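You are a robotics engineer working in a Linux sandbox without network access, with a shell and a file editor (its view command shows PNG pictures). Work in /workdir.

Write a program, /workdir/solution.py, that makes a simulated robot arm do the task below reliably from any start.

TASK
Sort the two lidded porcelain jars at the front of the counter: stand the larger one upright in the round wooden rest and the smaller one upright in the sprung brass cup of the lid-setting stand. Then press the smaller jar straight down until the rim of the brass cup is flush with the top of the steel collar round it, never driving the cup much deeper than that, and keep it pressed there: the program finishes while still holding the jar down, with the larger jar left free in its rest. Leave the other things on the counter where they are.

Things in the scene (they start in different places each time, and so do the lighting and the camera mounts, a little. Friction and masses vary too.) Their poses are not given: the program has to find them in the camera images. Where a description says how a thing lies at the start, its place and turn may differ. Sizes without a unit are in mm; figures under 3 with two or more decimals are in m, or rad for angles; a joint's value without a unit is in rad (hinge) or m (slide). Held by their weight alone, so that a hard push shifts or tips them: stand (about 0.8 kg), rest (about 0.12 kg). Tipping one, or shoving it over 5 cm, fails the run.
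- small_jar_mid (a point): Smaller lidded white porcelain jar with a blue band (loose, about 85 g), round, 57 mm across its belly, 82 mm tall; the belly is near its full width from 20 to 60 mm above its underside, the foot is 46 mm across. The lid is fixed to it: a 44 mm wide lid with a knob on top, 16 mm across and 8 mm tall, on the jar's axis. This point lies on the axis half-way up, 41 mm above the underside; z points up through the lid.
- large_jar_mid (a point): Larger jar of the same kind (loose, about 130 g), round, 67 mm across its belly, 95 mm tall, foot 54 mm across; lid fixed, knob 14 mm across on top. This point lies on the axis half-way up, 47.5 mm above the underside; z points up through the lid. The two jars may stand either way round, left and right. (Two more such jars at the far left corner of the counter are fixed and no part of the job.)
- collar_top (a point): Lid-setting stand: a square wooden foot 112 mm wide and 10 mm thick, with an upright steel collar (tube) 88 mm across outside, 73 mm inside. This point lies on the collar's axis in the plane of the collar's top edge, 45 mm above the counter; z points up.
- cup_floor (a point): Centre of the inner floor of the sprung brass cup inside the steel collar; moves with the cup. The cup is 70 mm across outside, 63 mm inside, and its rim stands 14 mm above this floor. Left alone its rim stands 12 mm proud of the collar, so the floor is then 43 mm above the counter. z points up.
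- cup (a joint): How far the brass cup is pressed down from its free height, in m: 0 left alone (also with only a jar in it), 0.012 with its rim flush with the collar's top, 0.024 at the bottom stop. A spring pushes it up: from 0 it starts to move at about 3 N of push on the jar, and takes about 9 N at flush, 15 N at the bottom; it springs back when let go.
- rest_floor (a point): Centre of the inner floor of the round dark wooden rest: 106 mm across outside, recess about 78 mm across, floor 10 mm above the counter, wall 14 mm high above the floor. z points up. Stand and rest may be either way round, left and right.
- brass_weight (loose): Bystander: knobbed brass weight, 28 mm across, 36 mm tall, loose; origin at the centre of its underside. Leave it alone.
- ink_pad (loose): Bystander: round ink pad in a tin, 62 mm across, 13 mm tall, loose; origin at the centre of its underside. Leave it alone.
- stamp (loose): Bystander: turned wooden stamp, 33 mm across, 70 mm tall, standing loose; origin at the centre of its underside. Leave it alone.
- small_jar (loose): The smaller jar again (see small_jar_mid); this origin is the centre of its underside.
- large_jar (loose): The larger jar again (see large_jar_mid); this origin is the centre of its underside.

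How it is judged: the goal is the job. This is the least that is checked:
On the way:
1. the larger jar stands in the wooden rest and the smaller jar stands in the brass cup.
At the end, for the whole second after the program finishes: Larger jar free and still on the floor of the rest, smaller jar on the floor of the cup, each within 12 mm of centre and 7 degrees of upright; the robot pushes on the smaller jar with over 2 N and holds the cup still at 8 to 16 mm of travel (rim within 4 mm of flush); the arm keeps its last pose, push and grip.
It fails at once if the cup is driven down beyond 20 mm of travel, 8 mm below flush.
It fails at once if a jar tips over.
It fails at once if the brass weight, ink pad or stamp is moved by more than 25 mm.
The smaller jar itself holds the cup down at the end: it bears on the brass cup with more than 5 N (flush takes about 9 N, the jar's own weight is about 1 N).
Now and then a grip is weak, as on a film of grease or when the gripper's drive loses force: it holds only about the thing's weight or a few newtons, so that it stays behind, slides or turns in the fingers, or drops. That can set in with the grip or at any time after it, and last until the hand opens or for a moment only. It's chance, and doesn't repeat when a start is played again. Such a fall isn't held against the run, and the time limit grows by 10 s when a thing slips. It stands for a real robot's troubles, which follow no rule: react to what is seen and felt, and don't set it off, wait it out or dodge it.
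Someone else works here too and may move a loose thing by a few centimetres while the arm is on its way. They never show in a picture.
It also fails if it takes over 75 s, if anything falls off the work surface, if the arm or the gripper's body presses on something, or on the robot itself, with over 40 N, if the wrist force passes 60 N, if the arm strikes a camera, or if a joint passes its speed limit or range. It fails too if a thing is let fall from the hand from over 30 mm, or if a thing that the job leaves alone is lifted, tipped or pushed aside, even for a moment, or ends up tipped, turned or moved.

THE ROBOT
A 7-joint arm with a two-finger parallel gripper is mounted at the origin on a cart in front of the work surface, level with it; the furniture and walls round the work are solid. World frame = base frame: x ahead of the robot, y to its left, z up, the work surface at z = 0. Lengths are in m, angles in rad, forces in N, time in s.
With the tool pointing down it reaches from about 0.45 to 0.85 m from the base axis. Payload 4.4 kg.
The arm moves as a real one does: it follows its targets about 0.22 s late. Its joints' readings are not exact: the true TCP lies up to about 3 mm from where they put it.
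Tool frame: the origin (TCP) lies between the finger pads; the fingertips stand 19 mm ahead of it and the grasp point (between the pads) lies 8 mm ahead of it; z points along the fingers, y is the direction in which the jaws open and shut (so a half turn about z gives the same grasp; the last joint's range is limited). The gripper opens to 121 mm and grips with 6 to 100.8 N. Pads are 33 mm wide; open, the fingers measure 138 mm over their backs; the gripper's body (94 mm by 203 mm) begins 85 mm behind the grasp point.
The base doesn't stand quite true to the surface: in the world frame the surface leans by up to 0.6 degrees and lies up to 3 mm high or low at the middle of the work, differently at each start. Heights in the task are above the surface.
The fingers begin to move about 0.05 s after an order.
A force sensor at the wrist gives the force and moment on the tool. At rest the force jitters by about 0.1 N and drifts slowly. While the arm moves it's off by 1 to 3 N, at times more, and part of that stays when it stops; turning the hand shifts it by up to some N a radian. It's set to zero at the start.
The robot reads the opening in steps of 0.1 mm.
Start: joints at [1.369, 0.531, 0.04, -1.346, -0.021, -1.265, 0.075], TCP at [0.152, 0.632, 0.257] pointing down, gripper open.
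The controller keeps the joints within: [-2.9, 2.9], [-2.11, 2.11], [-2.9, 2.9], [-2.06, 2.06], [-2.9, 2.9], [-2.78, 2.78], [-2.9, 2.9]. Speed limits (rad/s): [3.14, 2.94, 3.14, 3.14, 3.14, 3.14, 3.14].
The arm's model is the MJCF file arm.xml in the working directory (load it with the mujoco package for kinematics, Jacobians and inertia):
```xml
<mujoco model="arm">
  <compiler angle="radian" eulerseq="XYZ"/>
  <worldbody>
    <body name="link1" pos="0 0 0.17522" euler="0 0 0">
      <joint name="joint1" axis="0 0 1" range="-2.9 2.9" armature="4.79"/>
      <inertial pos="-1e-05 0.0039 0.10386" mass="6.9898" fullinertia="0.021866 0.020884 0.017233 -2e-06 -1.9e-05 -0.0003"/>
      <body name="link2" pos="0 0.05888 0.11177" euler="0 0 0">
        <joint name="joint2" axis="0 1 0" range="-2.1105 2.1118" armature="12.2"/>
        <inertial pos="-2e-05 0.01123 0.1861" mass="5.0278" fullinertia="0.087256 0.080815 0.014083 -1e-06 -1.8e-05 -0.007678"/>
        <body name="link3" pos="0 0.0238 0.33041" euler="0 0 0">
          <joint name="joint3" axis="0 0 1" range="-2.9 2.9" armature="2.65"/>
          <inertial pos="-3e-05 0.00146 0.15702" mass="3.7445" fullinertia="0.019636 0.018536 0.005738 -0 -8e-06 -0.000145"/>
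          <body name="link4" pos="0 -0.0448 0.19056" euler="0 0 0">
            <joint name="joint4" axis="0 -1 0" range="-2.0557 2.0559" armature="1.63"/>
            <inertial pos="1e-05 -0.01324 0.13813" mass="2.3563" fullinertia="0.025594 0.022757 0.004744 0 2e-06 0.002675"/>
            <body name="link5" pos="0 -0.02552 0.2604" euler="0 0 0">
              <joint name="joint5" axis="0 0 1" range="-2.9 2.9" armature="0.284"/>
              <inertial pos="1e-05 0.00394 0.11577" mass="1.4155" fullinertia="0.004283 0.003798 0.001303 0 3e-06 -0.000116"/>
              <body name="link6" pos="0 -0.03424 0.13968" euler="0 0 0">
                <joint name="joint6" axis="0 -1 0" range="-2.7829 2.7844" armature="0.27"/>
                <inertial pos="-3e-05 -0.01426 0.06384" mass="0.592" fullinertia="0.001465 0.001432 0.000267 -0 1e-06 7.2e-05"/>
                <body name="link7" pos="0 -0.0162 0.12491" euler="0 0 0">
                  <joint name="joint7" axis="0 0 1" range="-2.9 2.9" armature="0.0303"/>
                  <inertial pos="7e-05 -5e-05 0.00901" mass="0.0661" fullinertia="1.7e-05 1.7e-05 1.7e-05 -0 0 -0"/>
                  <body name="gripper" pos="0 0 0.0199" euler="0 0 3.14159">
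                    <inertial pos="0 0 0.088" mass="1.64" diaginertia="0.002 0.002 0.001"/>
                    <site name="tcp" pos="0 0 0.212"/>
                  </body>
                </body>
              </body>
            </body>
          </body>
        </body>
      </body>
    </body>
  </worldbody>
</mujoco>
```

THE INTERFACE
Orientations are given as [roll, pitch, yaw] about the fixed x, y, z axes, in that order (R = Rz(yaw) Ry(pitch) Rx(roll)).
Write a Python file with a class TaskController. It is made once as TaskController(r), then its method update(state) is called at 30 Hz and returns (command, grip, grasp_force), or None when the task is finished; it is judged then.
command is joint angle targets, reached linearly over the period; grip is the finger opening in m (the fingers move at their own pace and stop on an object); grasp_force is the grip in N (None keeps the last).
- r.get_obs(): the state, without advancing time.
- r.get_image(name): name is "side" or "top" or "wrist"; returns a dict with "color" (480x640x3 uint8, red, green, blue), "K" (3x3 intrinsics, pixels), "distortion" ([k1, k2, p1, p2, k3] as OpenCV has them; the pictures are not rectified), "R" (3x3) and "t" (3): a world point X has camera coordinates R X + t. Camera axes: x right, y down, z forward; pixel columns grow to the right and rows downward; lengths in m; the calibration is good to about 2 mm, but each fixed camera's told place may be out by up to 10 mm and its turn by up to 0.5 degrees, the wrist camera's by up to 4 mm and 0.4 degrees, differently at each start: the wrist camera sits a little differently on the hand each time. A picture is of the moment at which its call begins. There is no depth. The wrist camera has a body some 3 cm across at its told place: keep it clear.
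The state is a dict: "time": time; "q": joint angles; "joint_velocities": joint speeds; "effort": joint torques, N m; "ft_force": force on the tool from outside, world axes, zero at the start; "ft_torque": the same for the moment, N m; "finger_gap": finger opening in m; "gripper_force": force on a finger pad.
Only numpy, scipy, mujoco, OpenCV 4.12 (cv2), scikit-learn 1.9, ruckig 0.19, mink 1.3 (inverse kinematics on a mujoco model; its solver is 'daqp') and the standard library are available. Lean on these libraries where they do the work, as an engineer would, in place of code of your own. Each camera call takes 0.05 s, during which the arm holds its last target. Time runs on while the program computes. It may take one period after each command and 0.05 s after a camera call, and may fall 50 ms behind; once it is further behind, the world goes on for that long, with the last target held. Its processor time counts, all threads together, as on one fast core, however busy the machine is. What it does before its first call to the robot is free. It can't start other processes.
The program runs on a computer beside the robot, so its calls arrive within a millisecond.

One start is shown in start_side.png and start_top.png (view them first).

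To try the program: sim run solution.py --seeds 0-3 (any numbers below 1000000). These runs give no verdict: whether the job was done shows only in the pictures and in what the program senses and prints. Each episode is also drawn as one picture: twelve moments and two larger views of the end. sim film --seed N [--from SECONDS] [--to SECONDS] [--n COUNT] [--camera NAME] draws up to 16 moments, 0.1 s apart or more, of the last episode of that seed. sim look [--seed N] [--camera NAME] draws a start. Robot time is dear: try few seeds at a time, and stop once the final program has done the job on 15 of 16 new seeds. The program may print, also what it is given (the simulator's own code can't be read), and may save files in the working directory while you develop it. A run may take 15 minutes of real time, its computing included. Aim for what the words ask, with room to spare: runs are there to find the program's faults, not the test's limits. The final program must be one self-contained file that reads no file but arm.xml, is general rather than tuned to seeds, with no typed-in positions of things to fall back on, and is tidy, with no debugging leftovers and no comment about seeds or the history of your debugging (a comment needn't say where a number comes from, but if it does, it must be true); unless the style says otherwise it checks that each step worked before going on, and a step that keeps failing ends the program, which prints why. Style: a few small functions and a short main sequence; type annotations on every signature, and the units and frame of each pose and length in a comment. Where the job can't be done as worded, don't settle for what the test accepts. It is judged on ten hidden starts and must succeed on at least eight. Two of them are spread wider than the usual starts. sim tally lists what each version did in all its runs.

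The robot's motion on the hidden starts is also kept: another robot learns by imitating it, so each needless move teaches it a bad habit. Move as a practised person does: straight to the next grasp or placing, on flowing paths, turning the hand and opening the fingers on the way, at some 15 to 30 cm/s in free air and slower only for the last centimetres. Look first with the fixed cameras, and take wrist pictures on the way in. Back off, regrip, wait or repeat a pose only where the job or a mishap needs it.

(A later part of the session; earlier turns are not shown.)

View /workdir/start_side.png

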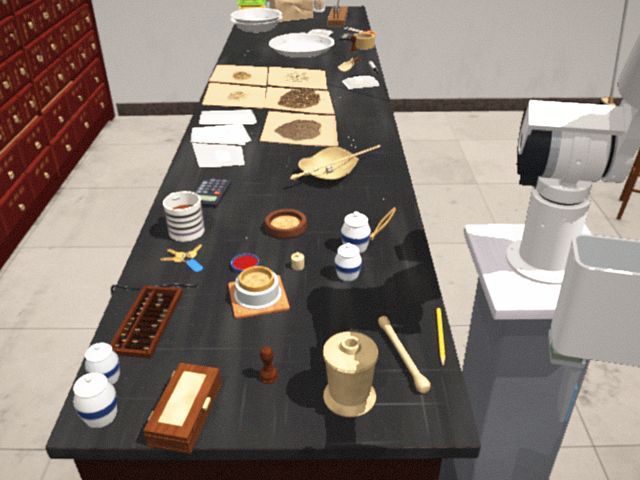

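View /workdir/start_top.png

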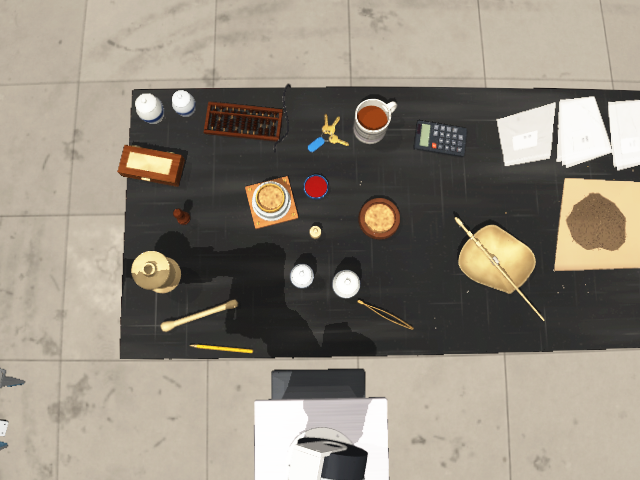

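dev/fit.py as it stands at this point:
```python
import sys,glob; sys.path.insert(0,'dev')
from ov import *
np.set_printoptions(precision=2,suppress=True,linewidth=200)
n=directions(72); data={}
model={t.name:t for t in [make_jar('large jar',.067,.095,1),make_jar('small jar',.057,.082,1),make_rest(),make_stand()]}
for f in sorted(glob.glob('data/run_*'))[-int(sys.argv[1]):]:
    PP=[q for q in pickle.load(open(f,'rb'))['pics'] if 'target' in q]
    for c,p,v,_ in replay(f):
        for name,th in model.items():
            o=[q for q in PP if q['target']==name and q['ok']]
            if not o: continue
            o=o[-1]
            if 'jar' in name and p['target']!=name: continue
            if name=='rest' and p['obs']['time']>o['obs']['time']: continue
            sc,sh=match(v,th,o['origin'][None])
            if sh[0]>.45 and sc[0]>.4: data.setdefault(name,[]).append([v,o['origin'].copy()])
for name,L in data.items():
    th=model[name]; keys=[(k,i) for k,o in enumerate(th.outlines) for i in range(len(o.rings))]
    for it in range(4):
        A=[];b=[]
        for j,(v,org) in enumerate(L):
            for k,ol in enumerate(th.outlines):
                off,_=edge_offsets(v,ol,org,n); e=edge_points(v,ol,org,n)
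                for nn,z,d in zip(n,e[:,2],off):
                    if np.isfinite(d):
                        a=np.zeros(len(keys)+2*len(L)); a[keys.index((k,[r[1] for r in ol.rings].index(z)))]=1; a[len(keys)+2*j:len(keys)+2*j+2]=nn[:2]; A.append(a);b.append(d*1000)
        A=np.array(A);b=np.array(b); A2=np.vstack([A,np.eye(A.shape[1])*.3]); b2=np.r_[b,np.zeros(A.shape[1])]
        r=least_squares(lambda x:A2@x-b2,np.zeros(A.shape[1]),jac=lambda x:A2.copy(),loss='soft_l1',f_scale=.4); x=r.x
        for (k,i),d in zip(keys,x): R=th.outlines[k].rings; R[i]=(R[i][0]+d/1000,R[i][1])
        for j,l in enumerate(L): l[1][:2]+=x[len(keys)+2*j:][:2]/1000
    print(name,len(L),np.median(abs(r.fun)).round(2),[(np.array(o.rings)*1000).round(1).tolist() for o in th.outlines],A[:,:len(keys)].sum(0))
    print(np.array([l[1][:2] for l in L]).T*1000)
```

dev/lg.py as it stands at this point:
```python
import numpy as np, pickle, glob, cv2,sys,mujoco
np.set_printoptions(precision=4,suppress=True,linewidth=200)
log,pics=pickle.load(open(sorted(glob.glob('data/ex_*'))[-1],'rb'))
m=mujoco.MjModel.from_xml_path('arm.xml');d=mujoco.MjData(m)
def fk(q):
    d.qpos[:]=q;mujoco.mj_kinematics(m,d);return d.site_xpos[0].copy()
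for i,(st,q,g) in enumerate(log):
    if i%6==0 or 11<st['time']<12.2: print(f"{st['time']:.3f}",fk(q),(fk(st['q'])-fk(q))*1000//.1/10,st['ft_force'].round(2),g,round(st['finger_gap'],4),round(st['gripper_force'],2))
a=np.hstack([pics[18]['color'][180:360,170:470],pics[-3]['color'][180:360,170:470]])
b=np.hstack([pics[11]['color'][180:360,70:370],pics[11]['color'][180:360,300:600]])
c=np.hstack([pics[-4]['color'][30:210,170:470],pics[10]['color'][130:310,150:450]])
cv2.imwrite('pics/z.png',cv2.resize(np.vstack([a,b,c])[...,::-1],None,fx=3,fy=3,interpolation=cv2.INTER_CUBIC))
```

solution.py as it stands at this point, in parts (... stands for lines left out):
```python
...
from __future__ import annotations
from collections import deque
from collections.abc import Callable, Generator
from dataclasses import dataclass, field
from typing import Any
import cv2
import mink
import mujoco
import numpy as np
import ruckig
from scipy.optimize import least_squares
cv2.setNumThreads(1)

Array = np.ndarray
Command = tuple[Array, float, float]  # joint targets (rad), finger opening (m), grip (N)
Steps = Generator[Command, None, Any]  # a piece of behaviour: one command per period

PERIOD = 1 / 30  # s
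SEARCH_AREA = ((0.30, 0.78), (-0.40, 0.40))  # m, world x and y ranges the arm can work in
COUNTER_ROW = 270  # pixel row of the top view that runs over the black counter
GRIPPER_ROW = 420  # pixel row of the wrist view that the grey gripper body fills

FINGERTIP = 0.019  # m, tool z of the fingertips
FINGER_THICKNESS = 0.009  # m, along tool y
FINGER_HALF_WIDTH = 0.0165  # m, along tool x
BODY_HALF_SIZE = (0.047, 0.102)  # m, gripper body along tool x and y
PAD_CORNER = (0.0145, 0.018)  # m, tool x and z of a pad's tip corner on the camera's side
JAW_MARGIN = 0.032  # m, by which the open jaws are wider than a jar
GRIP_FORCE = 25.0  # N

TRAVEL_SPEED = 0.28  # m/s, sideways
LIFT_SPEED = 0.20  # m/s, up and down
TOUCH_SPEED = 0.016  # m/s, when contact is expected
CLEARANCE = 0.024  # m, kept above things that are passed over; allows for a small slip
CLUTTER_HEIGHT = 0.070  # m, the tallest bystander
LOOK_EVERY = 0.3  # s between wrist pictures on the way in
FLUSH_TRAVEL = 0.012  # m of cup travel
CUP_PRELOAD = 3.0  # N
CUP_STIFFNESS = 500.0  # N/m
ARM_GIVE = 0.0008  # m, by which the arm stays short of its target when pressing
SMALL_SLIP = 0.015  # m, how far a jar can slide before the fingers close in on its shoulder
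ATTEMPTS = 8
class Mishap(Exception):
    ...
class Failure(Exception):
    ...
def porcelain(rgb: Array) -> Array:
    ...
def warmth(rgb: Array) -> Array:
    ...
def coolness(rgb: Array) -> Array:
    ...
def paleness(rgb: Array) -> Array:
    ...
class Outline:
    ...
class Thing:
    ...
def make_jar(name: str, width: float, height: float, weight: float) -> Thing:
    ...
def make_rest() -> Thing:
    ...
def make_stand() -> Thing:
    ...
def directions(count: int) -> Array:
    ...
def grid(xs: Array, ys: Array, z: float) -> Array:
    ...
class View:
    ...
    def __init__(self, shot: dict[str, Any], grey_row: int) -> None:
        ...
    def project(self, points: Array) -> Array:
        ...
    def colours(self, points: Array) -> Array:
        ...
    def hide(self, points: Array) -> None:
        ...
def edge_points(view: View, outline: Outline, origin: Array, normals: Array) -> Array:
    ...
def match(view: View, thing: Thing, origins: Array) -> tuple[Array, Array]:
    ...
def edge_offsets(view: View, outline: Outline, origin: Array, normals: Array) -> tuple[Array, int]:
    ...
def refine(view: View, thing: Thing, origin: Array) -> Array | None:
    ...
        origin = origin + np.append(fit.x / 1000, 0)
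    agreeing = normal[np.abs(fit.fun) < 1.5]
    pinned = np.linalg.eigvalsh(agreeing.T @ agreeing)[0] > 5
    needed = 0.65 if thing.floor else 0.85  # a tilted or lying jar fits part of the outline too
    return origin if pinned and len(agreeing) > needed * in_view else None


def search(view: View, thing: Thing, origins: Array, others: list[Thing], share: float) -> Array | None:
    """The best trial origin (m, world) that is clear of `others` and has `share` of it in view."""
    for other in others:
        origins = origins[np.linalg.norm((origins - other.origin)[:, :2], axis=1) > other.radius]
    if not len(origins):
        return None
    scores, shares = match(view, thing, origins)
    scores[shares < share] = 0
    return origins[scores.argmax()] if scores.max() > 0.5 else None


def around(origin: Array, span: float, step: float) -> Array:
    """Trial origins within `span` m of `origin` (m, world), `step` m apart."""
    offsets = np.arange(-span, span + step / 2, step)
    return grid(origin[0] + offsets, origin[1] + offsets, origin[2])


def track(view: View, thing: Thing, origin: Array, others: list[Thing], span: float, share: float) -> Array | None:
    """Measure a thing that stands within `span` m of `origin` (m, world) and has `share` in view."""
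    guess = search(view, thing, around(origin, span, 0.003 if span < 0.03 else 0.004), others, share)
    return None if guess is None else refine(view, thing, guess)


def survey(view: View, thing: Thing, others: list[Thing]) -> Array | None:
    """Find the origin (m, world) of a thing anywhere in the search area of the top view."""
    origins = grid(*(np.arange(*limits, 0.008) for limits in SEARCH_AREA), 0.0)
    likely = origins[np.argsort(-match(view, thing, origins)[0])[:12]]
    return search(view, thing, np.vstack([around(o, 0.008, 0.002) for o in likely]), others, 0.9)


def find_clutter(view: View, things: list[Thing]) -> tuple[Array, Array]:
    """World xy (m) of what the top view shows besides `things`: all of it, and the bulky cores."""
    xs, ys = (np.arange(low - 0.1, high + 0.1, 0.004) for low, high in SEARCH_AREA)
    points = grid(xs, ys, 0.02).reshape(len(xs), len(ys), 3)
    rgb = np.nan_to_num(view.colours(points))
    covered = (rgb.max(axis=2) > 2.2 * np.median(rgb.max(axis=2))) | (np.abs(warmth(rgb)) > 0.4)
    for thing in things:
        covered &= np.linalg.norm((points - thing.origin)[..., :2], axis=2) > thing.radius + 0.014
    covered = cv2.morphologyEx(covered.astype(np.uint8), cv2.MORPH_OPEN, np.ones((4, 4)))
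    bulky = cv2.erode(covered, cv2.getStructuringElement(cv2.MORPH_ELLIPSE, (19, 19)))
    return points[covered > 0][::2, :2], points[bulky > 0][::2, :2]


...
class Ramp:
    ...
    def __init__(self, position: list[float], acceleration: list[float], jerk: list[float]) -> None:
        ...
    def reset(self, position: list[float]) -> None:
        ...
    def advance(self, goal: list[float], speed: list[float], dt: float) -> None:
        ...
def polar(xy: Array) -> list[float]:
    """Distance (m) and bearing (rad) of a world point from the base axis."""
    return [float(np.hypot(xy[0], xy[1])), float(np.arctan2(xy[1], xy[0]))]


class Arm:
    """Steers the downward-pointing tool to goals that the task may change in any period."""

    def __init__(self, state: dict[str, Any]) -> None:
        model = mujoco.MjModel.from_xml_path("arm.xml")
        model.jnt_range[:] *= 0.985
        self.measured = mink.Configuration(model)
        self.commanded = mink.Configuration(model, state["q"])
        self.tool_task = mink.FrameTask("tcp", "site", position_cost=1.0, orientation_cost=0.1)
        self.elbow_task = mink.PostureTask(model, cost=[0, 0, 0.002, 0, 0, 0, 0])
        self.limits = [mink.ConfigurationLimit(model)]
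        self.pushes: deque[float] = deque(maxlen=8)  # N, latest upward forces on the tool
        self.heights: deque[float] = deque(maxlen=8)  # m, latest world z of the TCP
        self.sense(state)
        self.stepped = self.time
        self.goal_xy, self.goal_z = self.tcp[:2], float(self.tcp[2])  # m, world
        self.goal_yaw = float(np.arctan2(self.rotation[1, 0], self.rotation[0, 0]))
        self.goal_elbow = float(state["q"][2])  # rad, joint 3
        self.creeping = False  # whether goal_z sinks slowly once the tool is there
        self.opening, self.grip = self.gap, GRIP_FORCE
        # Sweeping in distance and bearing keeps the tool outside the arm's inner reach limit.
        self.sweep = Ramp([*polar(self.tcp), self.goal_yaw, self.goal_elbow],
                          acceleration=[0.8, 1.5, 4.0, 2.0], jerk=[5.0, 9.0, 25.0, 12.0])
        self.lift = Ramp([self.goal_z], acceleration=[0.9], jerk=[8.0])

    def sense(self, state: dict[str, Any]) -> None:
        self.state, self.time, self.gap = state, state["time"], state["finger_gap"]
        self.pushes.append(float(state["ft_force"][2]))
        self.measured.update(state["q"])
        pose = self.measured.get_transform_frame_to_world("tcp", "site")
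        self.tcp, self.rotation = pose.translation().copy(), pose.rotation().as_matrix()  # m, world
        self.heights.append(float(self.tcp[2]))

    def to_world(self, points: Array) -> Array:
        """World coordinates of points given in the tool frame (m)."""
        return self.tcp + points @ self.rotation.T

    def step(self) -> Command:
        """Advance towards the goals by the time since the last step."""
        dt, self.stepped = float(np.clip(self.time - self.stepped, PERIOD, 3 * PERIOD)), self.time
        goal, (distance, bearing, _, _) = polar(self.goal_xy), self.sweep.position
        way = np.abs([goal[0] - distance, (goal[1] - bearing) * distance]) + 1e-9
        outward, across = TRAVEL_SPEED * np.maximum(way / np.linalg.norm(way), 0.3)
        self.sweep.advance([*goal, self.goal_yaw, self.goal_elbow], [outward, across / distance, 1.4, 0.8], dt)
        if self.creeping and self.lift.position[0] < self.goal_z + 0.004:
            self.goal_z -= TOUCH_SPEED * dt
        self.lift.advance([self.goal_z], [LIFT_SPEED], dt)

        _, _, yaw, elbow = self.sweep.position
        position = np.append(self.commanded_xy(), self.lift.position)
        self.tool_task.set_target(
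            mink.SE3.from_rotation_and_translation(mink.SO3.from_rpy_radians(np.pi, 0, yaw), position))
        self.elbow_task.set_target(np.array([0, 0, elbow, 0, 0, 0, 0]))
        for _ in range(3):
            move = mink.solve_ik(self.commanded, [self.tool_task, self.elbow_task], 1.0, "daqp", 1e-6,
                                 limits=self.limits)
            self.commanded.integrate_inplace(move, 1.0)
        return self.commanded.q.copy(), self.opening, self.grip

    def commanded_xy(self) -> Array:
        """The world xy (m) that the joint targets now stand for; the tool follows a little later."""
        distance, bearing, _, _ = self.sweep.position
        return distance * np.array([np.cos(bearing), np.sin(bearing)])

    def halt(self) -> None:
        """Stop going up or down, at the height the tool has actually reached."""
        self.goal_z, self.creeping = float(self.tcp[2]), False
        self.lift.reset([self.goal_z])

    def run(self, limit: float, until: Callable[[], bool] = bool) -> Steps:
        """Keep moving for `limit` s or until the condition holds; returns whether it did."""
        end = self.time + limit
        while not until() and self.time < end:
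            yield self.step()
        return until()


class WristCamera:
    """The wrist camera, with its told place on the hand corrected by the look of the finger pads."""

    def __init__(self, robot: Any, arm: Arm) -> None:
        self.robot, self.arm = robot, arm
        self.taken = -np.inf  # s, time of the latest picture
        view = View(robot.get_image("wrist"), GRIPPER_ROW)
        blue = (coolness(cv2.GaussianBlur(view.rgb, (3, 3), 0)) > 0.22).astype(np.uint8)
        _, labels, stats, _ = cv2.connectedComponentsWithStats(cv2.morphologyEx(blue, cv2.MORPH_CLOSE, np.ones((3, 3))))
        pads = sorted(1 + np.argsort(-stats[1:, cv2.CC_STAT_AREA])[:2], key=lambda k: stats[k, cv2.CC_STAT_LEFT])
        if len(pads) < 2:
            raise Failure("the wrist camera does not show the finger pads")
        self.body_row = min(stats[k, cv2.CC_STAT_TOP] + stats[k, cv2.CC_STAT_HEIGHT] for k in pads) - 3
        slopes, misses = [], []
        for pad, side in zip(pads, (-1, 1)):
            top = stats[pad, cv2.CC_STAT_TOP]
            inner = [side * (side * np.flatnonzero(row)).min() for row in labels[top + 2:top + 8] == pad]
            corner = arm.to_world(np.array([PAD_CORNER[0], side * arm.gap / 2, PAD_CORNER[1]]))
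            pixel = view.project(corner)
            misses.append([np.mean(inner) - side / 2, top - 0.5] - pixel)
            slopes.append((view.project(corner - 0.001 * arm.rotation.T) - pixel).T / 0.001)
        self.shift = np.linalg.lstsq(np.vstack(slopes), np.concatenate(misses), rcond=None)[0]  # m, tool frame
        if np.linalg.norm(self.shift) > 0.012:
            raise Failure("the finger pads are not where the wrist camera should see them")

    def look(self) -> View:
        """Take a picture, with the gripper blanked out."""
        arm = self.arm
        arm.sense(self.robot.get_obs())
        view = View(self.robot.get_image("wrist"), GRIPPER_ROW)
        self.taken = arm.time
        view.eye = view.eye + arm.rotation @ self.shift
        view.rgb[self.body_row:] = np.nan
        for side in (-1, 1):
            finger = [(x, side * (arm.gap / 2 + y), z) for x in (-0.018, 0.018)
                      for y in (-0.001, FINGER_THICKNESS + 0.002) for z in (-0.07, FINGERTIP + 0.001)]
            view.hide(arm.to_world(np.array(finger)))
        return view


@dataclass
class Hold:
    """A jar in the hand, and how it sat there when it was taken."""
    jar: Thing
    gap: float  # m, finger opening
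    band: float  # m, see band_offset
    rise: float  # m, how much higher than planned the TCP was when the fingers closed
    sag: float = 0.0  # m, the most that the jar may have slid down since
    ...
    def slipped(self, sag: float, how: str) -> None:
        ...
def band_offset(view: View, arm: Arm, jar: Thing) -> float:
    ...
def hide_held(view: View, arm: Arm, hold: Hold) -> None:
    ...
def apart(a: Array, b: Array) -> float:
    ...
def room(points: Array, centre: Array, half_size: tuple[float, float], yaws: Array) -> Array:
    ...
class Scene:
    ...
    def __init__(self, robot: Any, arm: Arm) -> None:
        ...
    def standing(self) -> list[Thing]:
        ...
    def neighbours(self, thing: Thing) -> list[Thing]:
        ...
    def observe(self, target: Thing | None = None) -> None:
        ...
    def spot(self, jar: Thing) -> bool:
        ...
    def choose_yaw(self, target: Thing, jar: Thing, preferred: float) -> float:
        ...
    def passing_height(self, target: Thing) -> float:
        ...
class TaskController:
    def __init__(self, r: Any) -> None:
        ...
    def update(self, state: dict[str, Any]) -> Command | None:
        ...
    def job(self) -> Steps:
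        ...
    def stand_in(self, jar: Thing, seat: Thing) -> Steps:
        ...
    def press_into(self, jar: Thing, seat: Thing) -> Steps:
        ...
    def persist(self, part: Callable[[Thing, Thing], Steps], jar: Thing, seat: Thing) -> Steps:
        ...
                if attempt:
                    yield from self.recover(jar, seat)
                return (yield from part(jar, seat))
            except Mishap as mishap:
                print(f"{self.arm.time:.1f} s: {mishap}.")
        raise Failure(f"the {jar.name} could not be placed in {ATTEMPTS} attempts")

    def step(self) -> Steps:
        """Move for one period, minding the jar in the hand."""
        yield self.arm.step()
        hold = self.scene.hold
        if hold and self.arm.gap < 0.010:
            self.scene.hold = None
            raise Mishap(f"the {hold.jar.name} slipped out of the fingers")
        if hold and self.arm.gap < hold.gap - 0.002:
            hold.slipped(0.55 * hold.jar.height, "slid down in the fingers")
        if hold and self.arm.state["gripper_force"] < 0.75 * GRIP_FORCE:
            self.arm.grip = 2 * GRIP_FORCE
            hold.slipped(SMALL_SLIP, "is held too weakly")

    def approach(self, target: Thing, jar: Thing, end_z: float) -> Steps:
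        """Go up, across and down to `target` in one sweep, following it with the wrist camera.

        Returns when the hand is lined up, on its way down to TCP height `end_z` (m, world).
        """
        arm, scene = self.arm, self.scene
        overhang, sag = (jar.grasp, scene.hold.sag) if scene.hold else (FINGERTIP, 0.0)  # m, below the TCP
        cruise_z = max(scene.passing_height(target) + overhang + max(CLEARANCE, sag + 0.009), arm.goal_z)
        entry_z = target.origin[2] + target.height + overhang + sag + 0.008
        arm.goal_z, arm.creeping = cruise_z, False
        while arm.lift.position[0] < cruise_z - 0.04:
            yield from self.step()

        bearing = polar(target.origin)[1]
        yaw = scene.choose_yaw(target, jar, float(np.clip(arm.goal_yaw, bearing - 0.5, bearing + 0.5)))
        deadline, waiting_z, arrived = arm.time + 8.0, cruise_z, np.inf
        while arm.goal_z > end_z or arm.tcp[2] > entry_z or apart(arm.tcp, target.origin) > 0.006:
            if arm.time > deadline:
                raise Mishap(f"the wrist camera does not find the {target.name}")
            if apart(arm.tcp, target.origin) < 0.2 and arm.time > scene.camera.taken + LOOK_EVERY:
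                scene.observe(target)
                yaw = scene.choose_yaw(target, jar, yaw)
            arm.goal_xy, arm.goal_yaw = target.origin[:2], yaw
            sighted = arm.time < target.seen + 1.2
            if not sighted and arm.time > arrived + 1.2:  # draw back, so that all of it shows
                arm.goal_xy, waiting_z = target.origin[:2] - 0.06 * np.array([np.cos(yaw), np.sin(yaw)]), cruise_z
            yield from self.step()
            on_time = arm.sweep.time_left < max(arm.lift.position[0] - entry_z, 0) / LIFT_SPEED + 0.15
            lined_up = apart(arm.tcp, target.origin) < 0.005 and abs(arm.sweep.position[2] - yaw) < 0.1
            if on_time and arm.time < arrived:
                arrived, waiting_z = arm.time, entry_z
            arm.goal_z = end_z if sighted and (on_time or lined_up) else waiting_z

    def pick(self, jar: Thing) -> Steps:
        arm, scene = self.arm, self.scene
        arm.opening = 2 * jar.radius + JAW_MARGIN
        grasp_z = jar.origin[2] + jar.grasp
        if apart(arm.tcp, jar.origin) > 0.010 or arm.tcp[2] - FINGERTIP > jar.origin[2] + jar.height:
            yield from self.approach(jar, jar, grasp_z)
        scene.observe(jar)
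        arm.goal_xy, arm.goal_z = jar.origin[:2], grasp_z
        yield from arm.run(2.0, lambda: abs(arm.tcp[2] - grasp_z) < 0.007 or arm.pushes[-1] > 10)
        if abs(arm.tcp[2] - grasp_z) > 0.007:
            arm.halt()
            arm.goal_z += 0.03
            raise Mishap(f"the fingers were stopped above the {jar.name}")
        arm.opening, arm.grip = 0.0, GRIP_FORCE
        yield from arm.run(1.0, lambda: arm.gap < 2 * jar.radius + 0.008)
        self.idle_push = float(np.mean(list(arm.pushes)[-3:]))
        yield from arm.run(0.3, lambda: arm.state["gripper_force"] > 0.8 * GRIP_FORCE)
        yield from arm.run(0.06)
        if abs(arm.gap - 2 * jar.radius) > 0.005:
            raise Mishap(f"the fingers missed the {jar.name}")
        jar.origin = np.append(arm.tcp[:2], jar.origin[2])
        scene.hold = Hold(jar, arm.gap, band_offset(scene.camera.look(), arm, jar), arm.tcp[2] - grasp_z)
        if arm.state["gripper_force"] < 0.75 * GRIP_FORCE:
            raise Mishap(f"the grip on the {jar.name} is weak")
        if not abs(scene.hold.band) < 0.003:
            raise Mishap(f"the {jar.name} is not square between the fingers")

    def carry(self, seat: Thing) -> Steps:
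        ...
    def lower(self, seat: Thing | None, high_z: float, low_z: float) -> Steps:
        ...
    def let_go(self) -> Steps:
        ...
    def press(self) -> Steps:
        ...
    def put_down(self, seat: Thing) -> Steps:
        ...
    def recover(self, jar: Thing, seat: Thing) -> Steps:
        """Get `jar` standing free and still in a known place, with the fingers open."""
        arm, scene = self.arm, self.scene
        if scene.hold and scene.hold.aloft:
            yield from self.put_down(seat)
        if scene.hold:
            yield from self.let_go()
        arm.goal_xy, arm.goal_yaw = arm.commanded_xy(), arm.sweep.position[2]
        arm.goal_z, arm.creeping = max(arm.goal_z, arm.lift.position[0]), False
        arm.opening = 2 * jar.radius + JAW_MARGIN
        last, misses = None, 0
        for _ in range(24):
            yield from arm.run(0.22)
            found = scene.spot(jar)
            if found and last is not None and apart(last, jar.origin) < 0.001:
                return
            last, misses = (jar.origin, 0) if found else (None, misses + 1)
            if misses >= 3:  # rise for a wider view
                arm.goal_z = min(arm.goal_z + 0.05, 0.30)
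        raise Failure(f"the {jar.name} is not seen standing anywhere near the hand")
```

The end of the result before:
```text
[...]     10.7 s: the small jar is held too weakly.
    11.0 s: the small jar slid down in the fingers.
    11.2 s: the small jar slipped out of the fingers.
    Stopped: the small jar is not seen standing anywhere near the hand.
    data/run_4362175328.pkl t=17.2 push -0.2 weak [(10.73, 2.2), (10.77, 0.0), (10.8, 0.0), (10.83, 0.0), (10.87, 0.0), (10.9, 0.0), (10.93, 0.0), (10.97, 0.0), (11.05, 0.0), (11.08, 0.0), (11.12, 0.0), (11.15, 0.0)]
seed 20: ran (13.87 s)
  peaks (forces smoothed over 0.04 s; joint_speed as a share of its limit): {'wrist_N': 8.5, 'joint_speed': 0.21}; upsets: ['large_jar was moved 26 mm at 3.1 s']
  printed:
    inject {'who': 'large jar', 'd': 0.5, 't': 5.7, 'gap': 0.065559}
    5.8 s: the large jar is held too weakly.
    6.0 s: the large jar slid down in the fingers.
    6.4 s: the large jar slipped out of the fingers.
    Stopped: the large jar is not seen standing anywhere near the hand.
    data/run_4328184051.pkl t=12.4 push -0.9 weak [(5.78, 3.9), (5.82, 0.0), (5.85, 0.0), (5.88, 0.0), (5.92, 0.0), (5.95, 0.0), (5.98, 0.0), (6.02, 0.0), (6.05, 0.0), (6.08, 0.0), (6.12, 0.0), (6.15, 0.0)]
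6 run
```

```bash
cd /workdir; python - <<'E'
import pickle,cv2,numpy as np,glob
R=[]
for f in sorted(glob.glob('data/run_*')):
    D=pickle.load(open(f,'rb')); t0=[l['st']['time'] for l in D['log'] if l['held']][-1]
    P=[p for p in D['pics'] if p['name']=='wrist' and p['obs']['time']>t0]
    row=[cv2.resize(P[i]['color'][:360],(400,225)) for i in(0,3,8,-1)]+[cv2.resize(D['pics'][-3]['color'][150:375,100:500],(400,225))]
    cv2.putText(row[0],f[-10:-4],(3,15),0,.5,(255,255,0)); R.append(np.hstack(row))
cv2.imwrite('pics/z.png',np.vstack(R)[...,::-1])
E
```

View /workdir/pics/z.png

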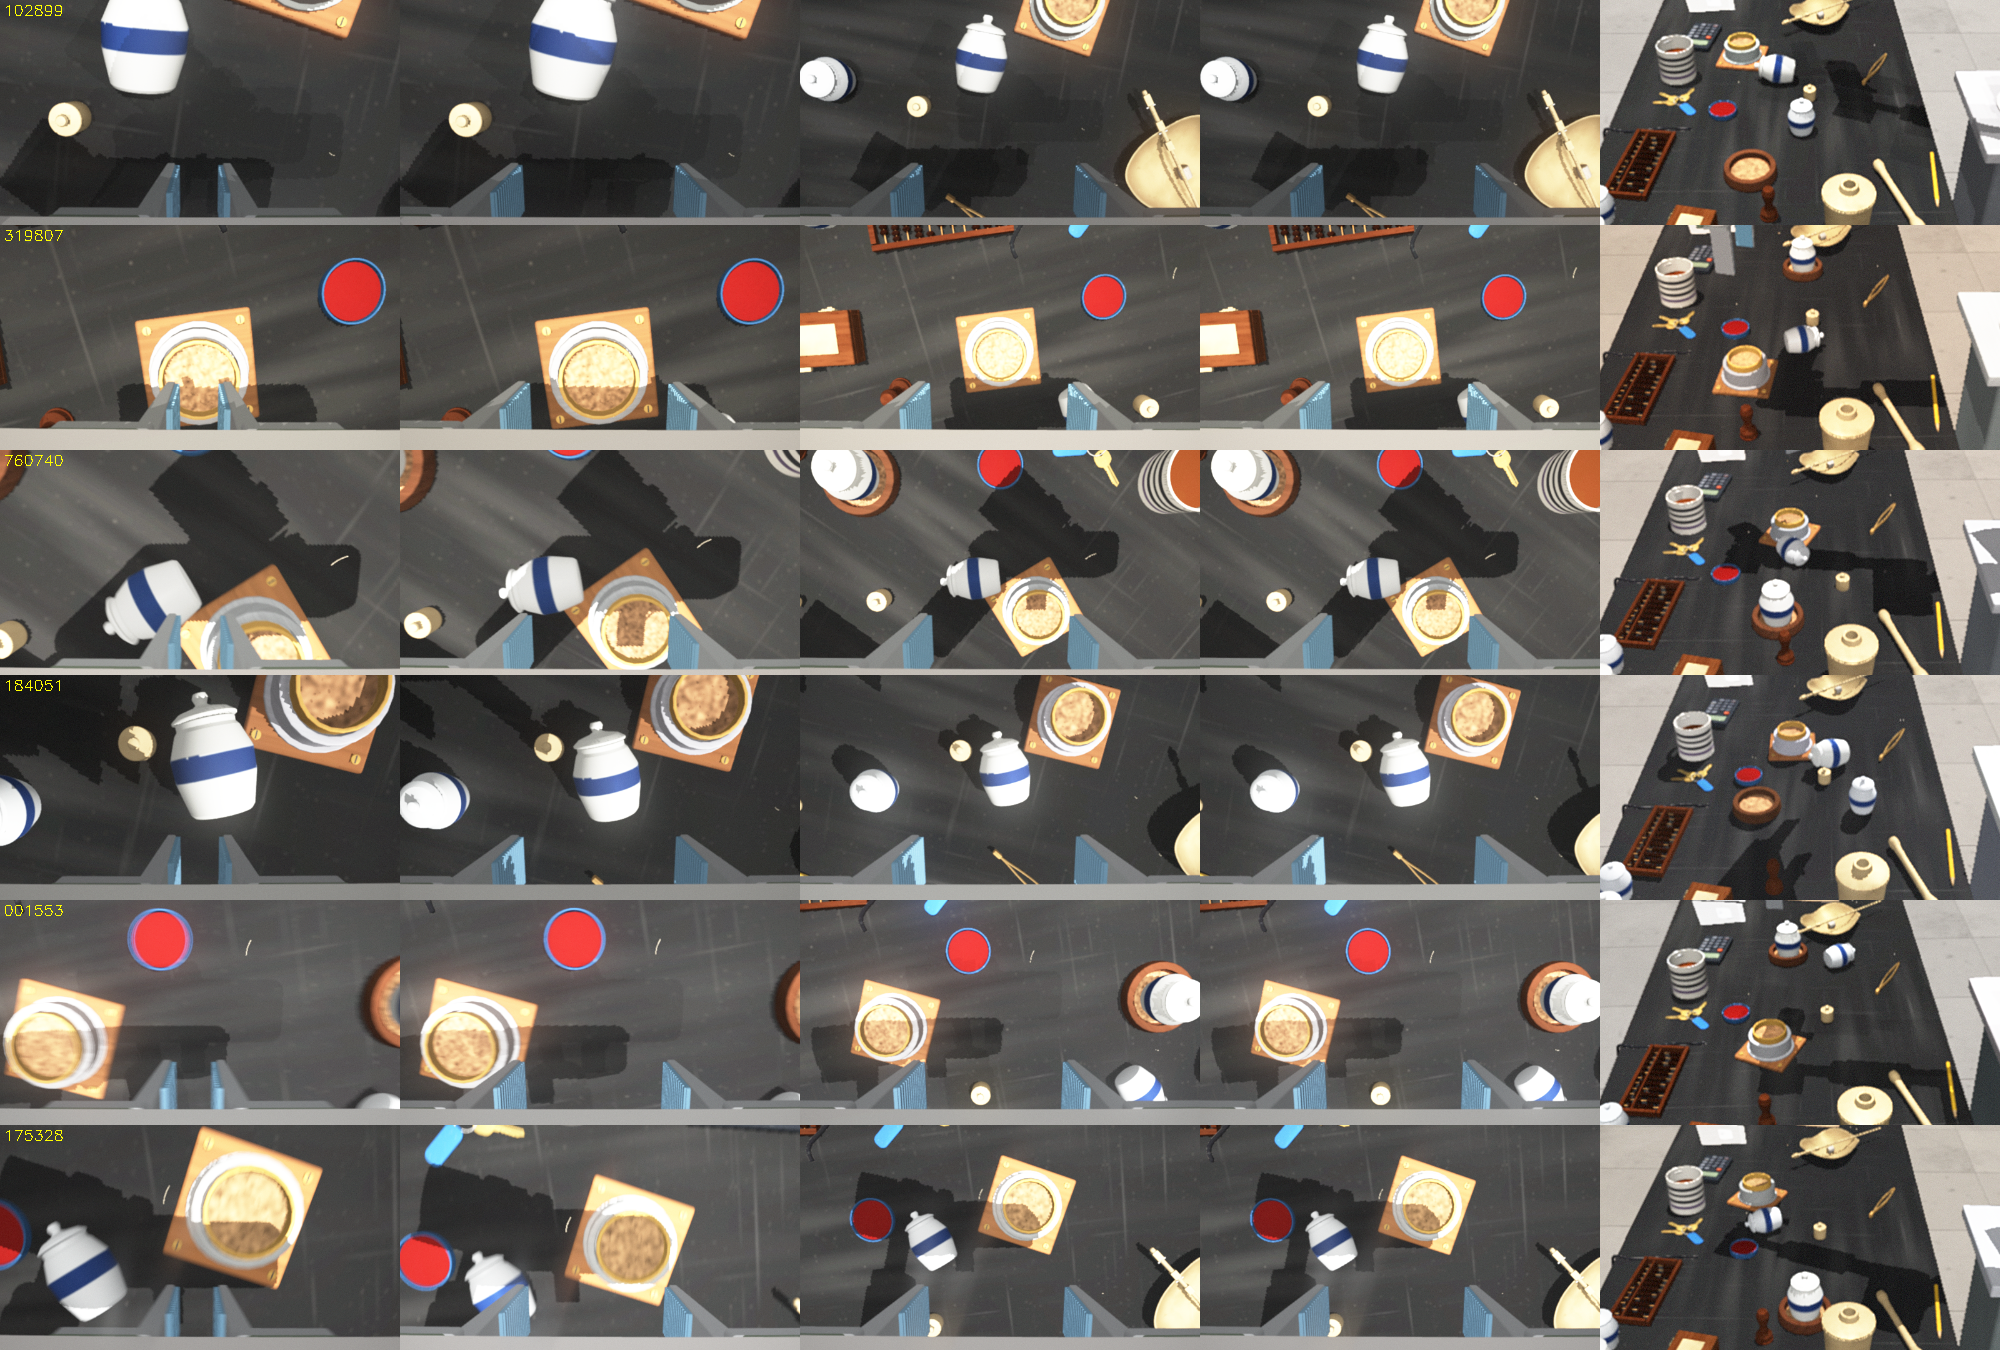

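```bash
cd /workdir; python - <<'E'
s=open('solution.py').read()
def rep(a,b):
    global s
    assert s.count(a)==1,a
    s=s.replace(a,b)
def between(a,b,new):
    global s
    i=s.index(a); j=s.index(b,i) if b else len(s)
    s=s[:i]+new+s[j:]
rep("((0.30, 0.78), (-0.40, 0.40))","((0.30, 0.82), (-0.42, 0.42))")
between("def search(","def around(",'''def clear_of(origins: Array, others: list[Thing]) -> Array:
    """Those trial origins (m, world) that do not lie inside one of `others`."""
    for other in others:
        origins = origins[np.linalg.norm((origins - other.origin)[:, :2], axis=1) > other.radius]
    return origins


def search(view: View, thing: Thing, origins: Array, share: float) -> Array | None:
    """The best trial origin (m, world) that has `share` of the outlines in view, if any is good."""
    if not len(origins):
        return None
    scores, shares = match(view, thing, origins)
    scores[shares < share] = 0
    return origins[scores.argmax()] if scores.max() > 0.5 else None


''')
rep("search(view, thing, around(origin, span, 0.003 if span < 0.03 else 0.004), others, share)","search(view, thing, clear_of(around(origin, span, 0.003 if span < 0.03 else 0.004), others), share)")
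between("    origins = grid(*(np.arange","def find_clutter",'''    origins = clear_of(grid(*(np.arange(*limits, 0.007) for limits in SEARCH_AREA), 0.0), others)
    likely = origins[np.argsort(-match(view, thing, origins)[0])[:20]]
    return search(view, thing, np.vstack([around(origin, 0.006, 0.002) for origin in likely]), 0.9)


''')
rep("""    sag: float = 0.0  # m, the most""","""    firm_at: Array  # m, world: the TCP when the grip was last known to be good
    sag: float = 0.0  # m, the most""")
rep("arm.tcp[2] - grasp_z)\n        if arm.state","arm.tcp[2] - grasp_z, arm.tcp)\n        if arm.state")
between("    def step(self) -> Steps:","    def approach",'''    def step(self) -> Steps:
        """Move for one period, minding the jar in the hand."""
        yield self.arm.step()
        arm, hold = self.arm, self.scene.hold
        if hold is None:
            return
        if arm.gap < 0.010:
            self.scene.hold, arm.goal_xy = None, hold.firm_at[:2]
            raise Mishap(f"the {hold.jar.name} slipped out of the fingers")
        if arm.gap < hold.gap - 0.002:
            hold.slipped(0.55 * hold.jar.height, "slid down in the fingers")
        if arm.state["gripper_force"] < WEAK_GRIP:
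            arm.grip = 2 * GRIP_FORCE
            hold.slipped(SMALL_SLIP, "is held too weakly")
        if not hold.sag:
            hold.firm_at = arm.tcp

''')
rep("GRIP_FORCE = 25.0  # N","GRIP_FORCE = 25.0  # N\nWEAK_GRIP = 0.75 * GRIP_FORCE  # N on a pad, below which the grip is failing")
rep('''arm.state["gripper_force"] < 0.75 * GRIP_FORCE''','''arm.state["gripper_force"] < WEAK_GRIP''')
rep('''arm.state["gripper_force"] > 0.8 * GRIP_FORCE''','''arm.state["gripper_force"] > WEAK_GRIP''')
rep("""        arm.goal_xy, arm.goal_yaw = arm.commanded_xy(), arm.sweep.position[2]
        arm.goal_z, arm.creeping = max(arm.goal_z, arm.lift.position[0]), False
""","""        arm.goal_z, arm.creeping = max(arm.goal_z, arm.lift.position[0], arm.tcp[2]), False
""")
open('solution.py','w').write(s)
E
sed -i 's/Hold(N\[p\[.held.\]\],0,0,0)/Hold(N[p["held"]],0,0,0,0)/' dev/ov.py
sed -n '/^class TaskController/,$p' solution.py
cat > dev/stress.py <<'E'
import sys; sys.path.insert(0,'.')
from solution import *
rng=np.random.default_rng(0); err=0; over=0
r=Ramp([.6,1.3,1.3,0.],[0.8, 1.5, 4.0, 2.0],[5.0, 9.0, 25.0, 12.0]); z=Ramp([.2],[.9],[8.]); g=np.array([.5,0,0,-.5]); gz=.1
for i in range(400000):
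    u=rng.random()
    if u<.01: g=np.array([rng.uniform(.4,.7),rng.uniform(-.6,.6),rng.uniform(-1,1),-.5]); gz=rng.uniform(.05,.2)
    elif u<.1: g[:2]+=rng.normal(size=2)*10**rng.uniform(-5,-2); gz-=5e-4
    d,b=r.position[:2]; way=np.abs([g[0]-d,(g[1]-b)*d])+1e-9; o,a=.28*np.maximum(way/np.linalg.norm(way),.3); dt=rng.choice([1/30,1/30,1/30,.0833])
    try: r.advance(g.tolist(),[o,a/d,1.4,.8],dt); z.advance([gz],[.2],dt)
    except Exception as e:
        err+=1
        if err<3: print(str(e)[:900])
print('errors',err)
st=dict(time=0,q=np.array([1.369,.531,.04,-1.346,-.021,-1.265,.075]),finger_gap=.12,ft_force=np.zeros(3))
for R,B,Y,E in[(.42,0,0,-1.1),(.39,0,0,-1.1),(.37,0,0,-1.1),(.42,-.6,-2.2,-1.1),(.42,.6,2.2,-1.1),(.42,-.6,1.,-1.1),(.45,0,0,-.6),(.47,0,0,-.3),(.8,0,0,-1.1),(.8,0,1.6,0)]:
    a=Arm(st); a.goal_xy=R*np.array([np.cos(B),np.sin(B)]); a.goal_yaw=Y; a.goal_elbow=E; Q=[]
    for k in range(220):
        if k==130: a.goal_z=.048
        Q.append(a.step()[0])
    a.sense(dict(st,q=Q[-1])); print(R,B,Y,Q[-1].round(2),'err mm',(np.linalg.norm(a.tcp-[*a.goal_xy,.048])*1e3).round(2),'tilt',np.degrees(np.arccos(-a.rotation[2,2])).round(2),'vmax',(abs(np.diff(Q,axis=0)).max()*30).round(2))
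E
python dev/stress.py
```

```text
class TaskController:
    def __init__(self, r: Any) -> None:
        self.robot = r
        self.arm = Arm(r.get_obs())
        self.idle_push = 0.0  # N, upward wrist force as it would read with nothing held or touched
        self.steps = self.job()

    def update(self, state: dict[str, Any]) -> Command | None:
        self.arm.sense(state)
        try:
            return next(self.steps, None)
        except Failure as failure:
            print(f"Stopped: {failure}.")
            return None

    def job(self) -> Steps:
        scene = self.scene = Scene(self.robot, self.arm)
        # With its elbow swung sideways the arm reaches nearer to its base.
        nearest = min(polar(thing.origin)[0] for thing in scene.things)
        self.arm.goal_elbow = float(np.interp(nearest, [0.42, 0.55], [-1.1, 0.0]))
        yield from self.persist(self.stand_in, scene.large, scene.rest)
        yield from self.persist(self.press_into, scene.small, scene.stand)
        if apart(scene.large.origin, scene.rest.origin) > 0.012:
            raise Failure("the large jar is no longer in the rest")
        print("Done: the large jar stands in the rest and the small jar holds the cup flush.")

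    def stand_in(self, jar: Thing, seat: Thing) -> Steps:
        if apart(jar.origin, seat.origin) > 0.010:
            yield from self.pick(jar)
            yield from self.carry(seat)
            yield from self.let_go()
        self.arm.goal_z = jar.origin[2] + jar.height + FINGERTIP + CLEARANCE
        yield from self.arm.run(0.2)
        self.scene.observe(jar)
        if jar.seen < self.arm.time or apart(jar.origin, seat.origin) > 0.010:
            raise Mishap(f"the {jar.name} is not seen standing in the {seat.name}")

    def press_into(self, jar: Thing, seat: Thing) -> Steps:
        yield from self.pick(jar)
        if apart(jar.origin, seat.origin) > 0.010:
            yield from self.carry(seat)
        yield from self.press()

    def persist(self, part: Callable[[Thing, Thing], Steps], jar: Thing, seat: Thing) -> Steps:
        """Do one part of the job, putting things right and trying again after a mishap."""
        for attempt in range(ATTEMPTS):
            try:
                if attempt:
                    yield from self.recover(jar, seat)
                return (yield from part(jar, seat))
            except Mishap as mishap:
                print(f"{self.arm.time:.1f} s: {mishap}.")
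        raise Failure(f"the {jar.name} could not be placed in {ATTEMPTS} attempts")

    def step(self) -> Steps:
        """Move for one period, minding the jar in the hand."""
        yield self.arm.step()
        arm, hold = self.arm, self.scene.hold
        if hold is None:
            return
        if arm.gap < 0.010:
            self.scene.hold, arm.goal_xy = None, hold.firm_at[:2]
            raise Mishap(f"the {hold.jar.name} slipped out of the fingers")
        if arm.gap < hold.gap - 0.002:
            hold.slipped(0.55 * hold.jar.height, "slid down in the fingers")
        if arm.state["gripper_force"] < WEAK_GRIP:
            arm.grip = 2 * GRIP_FORCE
            hold.slipped(SMALL_SLIP, "is held too weakly")
        if not hold.sag:
            hold.firm_at = arm.tcp

    def approach(self, target: Thing, jar: Thing, end_z: float) -> Steps:
        """Go up, across and down to `target` in one sweep, following it with the wrist camera.

        Returns when the hand is lined up, on its way down to TCP height `end_z` (m, world).
        """
        arm, scene = self.arm, self.scene
        overhang, sag = (jar.grasp, scene.hold.sag) if scene.hold else (FINGERTIP, 0.0)  # m, below the TCP
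        cruise_z = max(scene.passing_height(target) + overhang + max(CLEARANCE, sag + 0.009), arm.goal_z)
        entry_z = target.origin[2] + target.height + overhang + sag + 0.008
        arm.goal_z, arm.creeping = cruise_z, False
        while arm.lift.position[0] < cruise_z - 0.04:
            yield from self.step()

        bearing = polar(target.origin)[1]
        yaw = scene.choose_yaw(target, jar, float(np.clip(arm.goal_yaw, bearing - 0.5, bearing + 0.5)))
        deadline, waiting_z, arrived = arm.time + 8.0, cruise_z, np.inf
        while arm.goal_z > end_z or arm.tcp[2] > entry_z or apart(arm.tcp, target.origin) > 0.006:
            if arm.time > deadline:
                raise Mishap(f"the wrist camera does not find the {target.name}")
            if apart(arm.tcp, target.origin) < 0.2 and arm.time > scene.camera.taken + LOOK_EVERY:
                scene.observe(target)
                yaw = scene.choose_yaw(target, jar, yaw)
            arm.goal_xy, arm.goal_yaw = target.origin[:2], yaw
            sighted = arm.time < target.seen + 1.2
            if not sighted and arm.time > arrived + 1.2:  # draw back, so that all of it shows
                arm.goal_xy, waiting_z = target.origin[:2] - 0.06 * np.array([np.cos(yaw), np.sin(yaw)]), cruise_z
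            yield from self.step()
            on_time = arm.sweep.time_left < max(arm.lift.position[0] - entry_z, 0) / LIFT_SPEED + 0.15
            lined_up = apart(arm.tcp, target.origin) < 0.005 and abs(arm.sweep.position[2] - yaw) < 0.1
            if on_time and arm.time < arrived:
                arrived, waiting_z = arm.time, entry_z
            arm.goal_z = end_z if sighted and (on_time or lined_up) else waiting_z

    def pick(self, jar: Thing) -> Steps:
        arm, scene = self.arm, self.scene
        arm.opening = 2 * jar.radius + JAW_MARGIN
        grasp_z = jar.origin[2] + jar.grasp
        if apart(arm.tcp, jar.origin) > 0.010 or arm.tcp[2] - FINGERTIP > jar.origin[2] + jar.height:
            yield from self.approach(jar, jar, grasp_z)
        scene.observe(jar)
        arm.goal_xy, arm.goal_z = jar.origin[:2], grasp_z
        yield from arm.run(2.0, lambda: abs(arm.tcp[2] - grasp_z) < 0.007 or arm.pushes[-1] > 10)
        if abs(arm.tcp[2] - grasp_z) > 0.007:
            arm.halt()
            arm.goal_z += 0.03
            raise Mishap(f"the fingers were stopped above the {jar.name}")
        arm.opening, arm.grip = 0.0, GRIP_FORCE
        yield from arm.run(1.0, lambda: arm.gap < 2 * jar.radius + 0.008)
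        self.idle_push = float(np.mean(list(arm.pushes)[-3:]))
        yield from arm.run(0.3, lambda: arm.state["gripper_force"] > WEAK_GRIP)
        yield from arm.run(0.06)
        if abs(arm.gap - 2 * jar.radius) > 0.005:
            raise Mishap(f"the fingers missed the {jar.name}")
        jar.origin = np.append(arm.tcp[:2], jar.origin[2])
        scene.hold = Hold(jar, arm.gap, band_offset(scene.camera.look(), arm, jar), arm.tcp[2] - grasp_z, arm.tcp)
        if arm.state["gripper_force"] < WEAK_GRIP:
            raise Mishap(f"the grip on the {jar.name} is weak")
        if not abs(scene.hold.band) < 0.003:
            raise Mishap(f"the {jar.name} is not square between the fingers")

    def carry(self, seat: Thing) -> Steps:
        """Take the held jar to `seat` and lower it until it touches the floor."""
        hold = self.scene.hold
        hold.aloft = True
        touch_z = seat.floor + hold.jar.grasp + hold.rise
        doubt = 0.005 + 0.011 * apart(hold.jar.origin, seat.origin)  # m; the counter leans a little
        yield from self.approach(seat, hold.jar, touch_z + hold.sag + doubt)
        touched = yield from self.lower(seat, touch_z + hold.sag + doubt, touch_z - doubt)
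        hold.jar.origin = np.append(self.arm.tcp[:2], seat.floor)
        if not touched or self.arm.tcp[2] > touch_z + hold.sag + doubt + 0.003:
            raise Mishap(f"the floor of the {seat.name} is not felt where it should be")

    def lower(self, seat: Thing | None, high_z: float, low_z: float) -> Steps:
        """Feel for the floor of `seat` (None: the counter) between two TCP heights (m, world).

        Returns whether the held jar touched.
        """
        arm, hold = self.arm, self.scene.hold
        threshold = 2.5 if seat is self.scene.stand else 4.0  # N; the cup gives way at its preload
        arm.goal_z, arm.creeping = max(min(high_z, arm.lift.position[0]), low_z), True
        pushes, touched = list(arm.pushes), False
        while not touched and arm.tcp[2] > low_z:
            yield from self.step()
            pushes.append(arm.pushes[-1])
            carrying = float(np.median(pushes[-40:]))
            # While the arm is still turning back from a lift, its own inertia shows in the force.
            sinking = arm.tcp[2] < arm.heights[0]
            touched = pushes[-1] - carrying > (threshold if sinking else 8.0)
            self.idle_push = carrying + hold.jar.weight
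        arm.creeping, hold.aloft = False, False
        return touched

    def let_go(self) -> Steps:
        arm, jar = self.arm, self.scene.hold.jar
        arm.halt()
        arm.opening, self.scene.hold = 2 * jar.radius + 0.7 * JAW_MARGIN, None
        if not (yield from arm.run(1.5, lambda: arm.gap > 2 * jar.radius + 0.008)):
            raise Failure("the fingers do not open")

    def press(self) -> Steps:
        """Push the held jar, which stands in the cup, down to flush, checking the spring on the way."""
        arm = self.arm
        pressed = np.clip((arm.pushes[-1] - self.idle_push - CUP_PRELOAD) / CUP_STIFFNESS, 0, 0.004)
        free_z = arm.tcp[2] + pressed  # m, world: TCP height with the cup at its free height
        end_z, settled = free_z - FLUSH_TRAVEL - ARM_GIVE, np.inf
        arm.goal_z, arm.creeping = min(arm.goal_z, arm.tcp[2]), True
        try:
            while arm.time < settled:
                if arm.creeping and arm.goal_z <= end_z:
                    arm.goal_z, arm.creeping, settled = end_z, False, arm.time + 0.7
                yield from self.step()
                travel = free_z - arm.tcp[2]
                excess = np.array(arm.pushes)[-3:] - self.idle_push - CUP_PRELOAD - CUP_STIFFNESS * travel
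                if travel > 0.003 and (excess.max() < -2.0 or excess.min() > 3.0):
                    raise Mishap("the cup does not push back as it should")
            self.scene.observe()
        except Mishap:
            arm.goal_z, arm.creeping = free_z, False
            yield from arm.run(0.7)
            raise

    def put_down(self, seat: Thing) -> Steps:
        """Set a slipping jar down: where it came from if the hand has only risen, otherwise in `seat`."""
        arm, hold = self.arm, self.scene.hold
        if apart(arm.commanded_xy(), hold.jar.origin) < 0.01:
            arm.goal_xy, arm.goal_yaw = hold.jar.origin[:2], arm.sweep.position[2]
            taken_z = hold.jar.origin[2] + hold.jar.grasp + hold.rise
            yield from self.lower(None, taken_z + hold.sag + 0.003, taken_z)
        else:
            yield from self.carry(seat)

    def recover(self, jar: Thing, seat: Thing) -> Steps:
        """Get `jar` standing free and still in a known place, with the fingers open."""
        arm, scene = self.arm, self.scene
        if scene.hold and scene.hold.aloft:
            yield from self.put_down(seat)
        if scene.hold:
            yield from self.let_go()
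        arm.goal_z, arm.creeping = max(arm.goal_z, arm.lift.position[0], arm.tcp[2]), False
        arm.opening = 2 * jar.radius + JAW_MARGIN
        last, misses = None, 0
        for _ in range(24):
            yield from arm.run(0.22)
            found = scene.spot(jar)
            if found and last is not None and apart(last, jar.origin) < 0.001:
                return
            last, misses = (jar.origin, 0) if found else (None, misses + 1)
            if misses >= 3:  # rise for a wider view
                arm.goal_z = min(arm.goal_z + 0.05, 0.30)
        raise Failure(f"the {jar.name} is not seen standing anywhere near the hand")

[ruckig] error in step 2 in dof: 0 for t sync: 0.155298 input: 
inp.synchronization = Synchronization.Phase
inp.current_position = [0.6815726119467531, 0.1036684948562283, -0.3391205029464842, -0.5]
inp.current_velocity = [0.060293626, -0.007535223, 0.238181493, 0]
inp.current_acceleration = [-0.776489703, 0, -1.366764976, 0]
inp.target_position = [0.6846937706076772, 0.1027162519677205, -0.3245761040312967, -0.5]
inp.target_velocity = [0, 0, 0, 0]
inp.target_acceleration = [0, 0, 0, 0]
inp.max_velocity = [0.2741358571406405, 0.1232443888261202, 1.4, 0.8]
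inp.max_acceleration = [0.8, 1.5, 4, 2]
inp.max_jerk = [5, 9, 25, 12]
inp.max_position = [inf, inf, inf, inf]
inp.min_position = [-inf, -inf, -inf, -inf]


[ruckig] error in step 2 in dof: 0 for t sync: 0.155298 input: 
inp.synchronization = Synchronization.Phase
inp.current_position = [0.6815726119467531, 0.1036684948562283, -0.3391205029464842, -0.5]
inp.current_velocity = [0.060293626, -0.007535223, 0.238181493, 0]
inp.current_acceleration = [-0.776489703, 0, -1.366764976, 0]
inp.target_position = [0.6846937706076772, 0.1027162519677205, -0.3245761040312967, -0.5]
inp.target_velocity = [0, 0, 0, 0]
inp.target_acceleration = [0, 0, 0, 0]
inp.max_velocity = [0.2741358571406405, 0.1232443888261202, 1.4, 0.8]
inp.max_acceleration = [0.8, 1.5, 4, 2]
inp.max_jerk = [5, 9, 25, 12]
inp.max_position = [inf, inf, inf, inf]
inp.min_position = [-inf, -inf, -inf, -inf]

errors 29
0.42 0 0 [ 0.71  0.98 -1.1  -1.95  1.11 -0.98 -0.95] err mm 0.0 tilt 0.0 vmax 0.66
0.39 0 0 [ 0.74  0.97 -1.12 -2.02  1.13 -0.97 -1.01] err mm 0.0 tilt 0.0 vmax 0.74
0.37 0 0 [ 0.77  1.77 -1.9  -2.02  1.66 -1.91 -1.48] err mm 75.73 tilt 3.4 vmax 34.29
0.42 -0.6 -2.2 [ 0.11  0.98 -1.1  -1.95  1.11 -0.98  0.65] err mm 0.0 tilt nan vmax 0.66
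0.42 0.6 2.2 [ 1.31  0.98 -1.1  -1.95  1.11 -0.98 -2.55] err mm 0.0 tilt nan vmax 1.35
0.42 -0.6 1.0 [ 0.11  0.98 -1.1  -1.95  1.11 -0.98 -2.55] err mm 0.0 tilt 0.0 vmax 0.66
0.45 0 0 [ 0.49  0.68 -0.6  -1.96  0.6  -0.68 -0.49] err mm 0.0 tilt 0.0 vmax 0.53
0.47 0 0 [ 0.3   0.59 -0.3  -1.98  0.29 -0.61 -0.19] err mm 0.0 tilt 0.0 vmax 0.49
0.8 0 0 [ 0.31  1.34 -1.1  -0.8   1.07 -1.41 -0.39] err mm 0.0 tilt 0.0 vmax 0.42
0.8 0 1.6 [ 0.05  0.99  0.   -1.01  0.   -1.14 -1.55] err mm 0.0 tilt nan vmax 0.5
/workdir/dev/stress.py:21: RuntimeWarning: invalid value encountered in arccos
  a.sense(dict(st,q=Q[-1])); print(R,B,Y,Q[-1].round(2),'err mm',(np.linalg.norm(a.tcp-[*a.goal_xy,.048])*1e3).round(2),'tilt',np.degrees(np.arccos(-a.rotation[2,2])).round(2),'vmax',(abs(np.diff(Q,axis=0)).max()*30).round(2))
```

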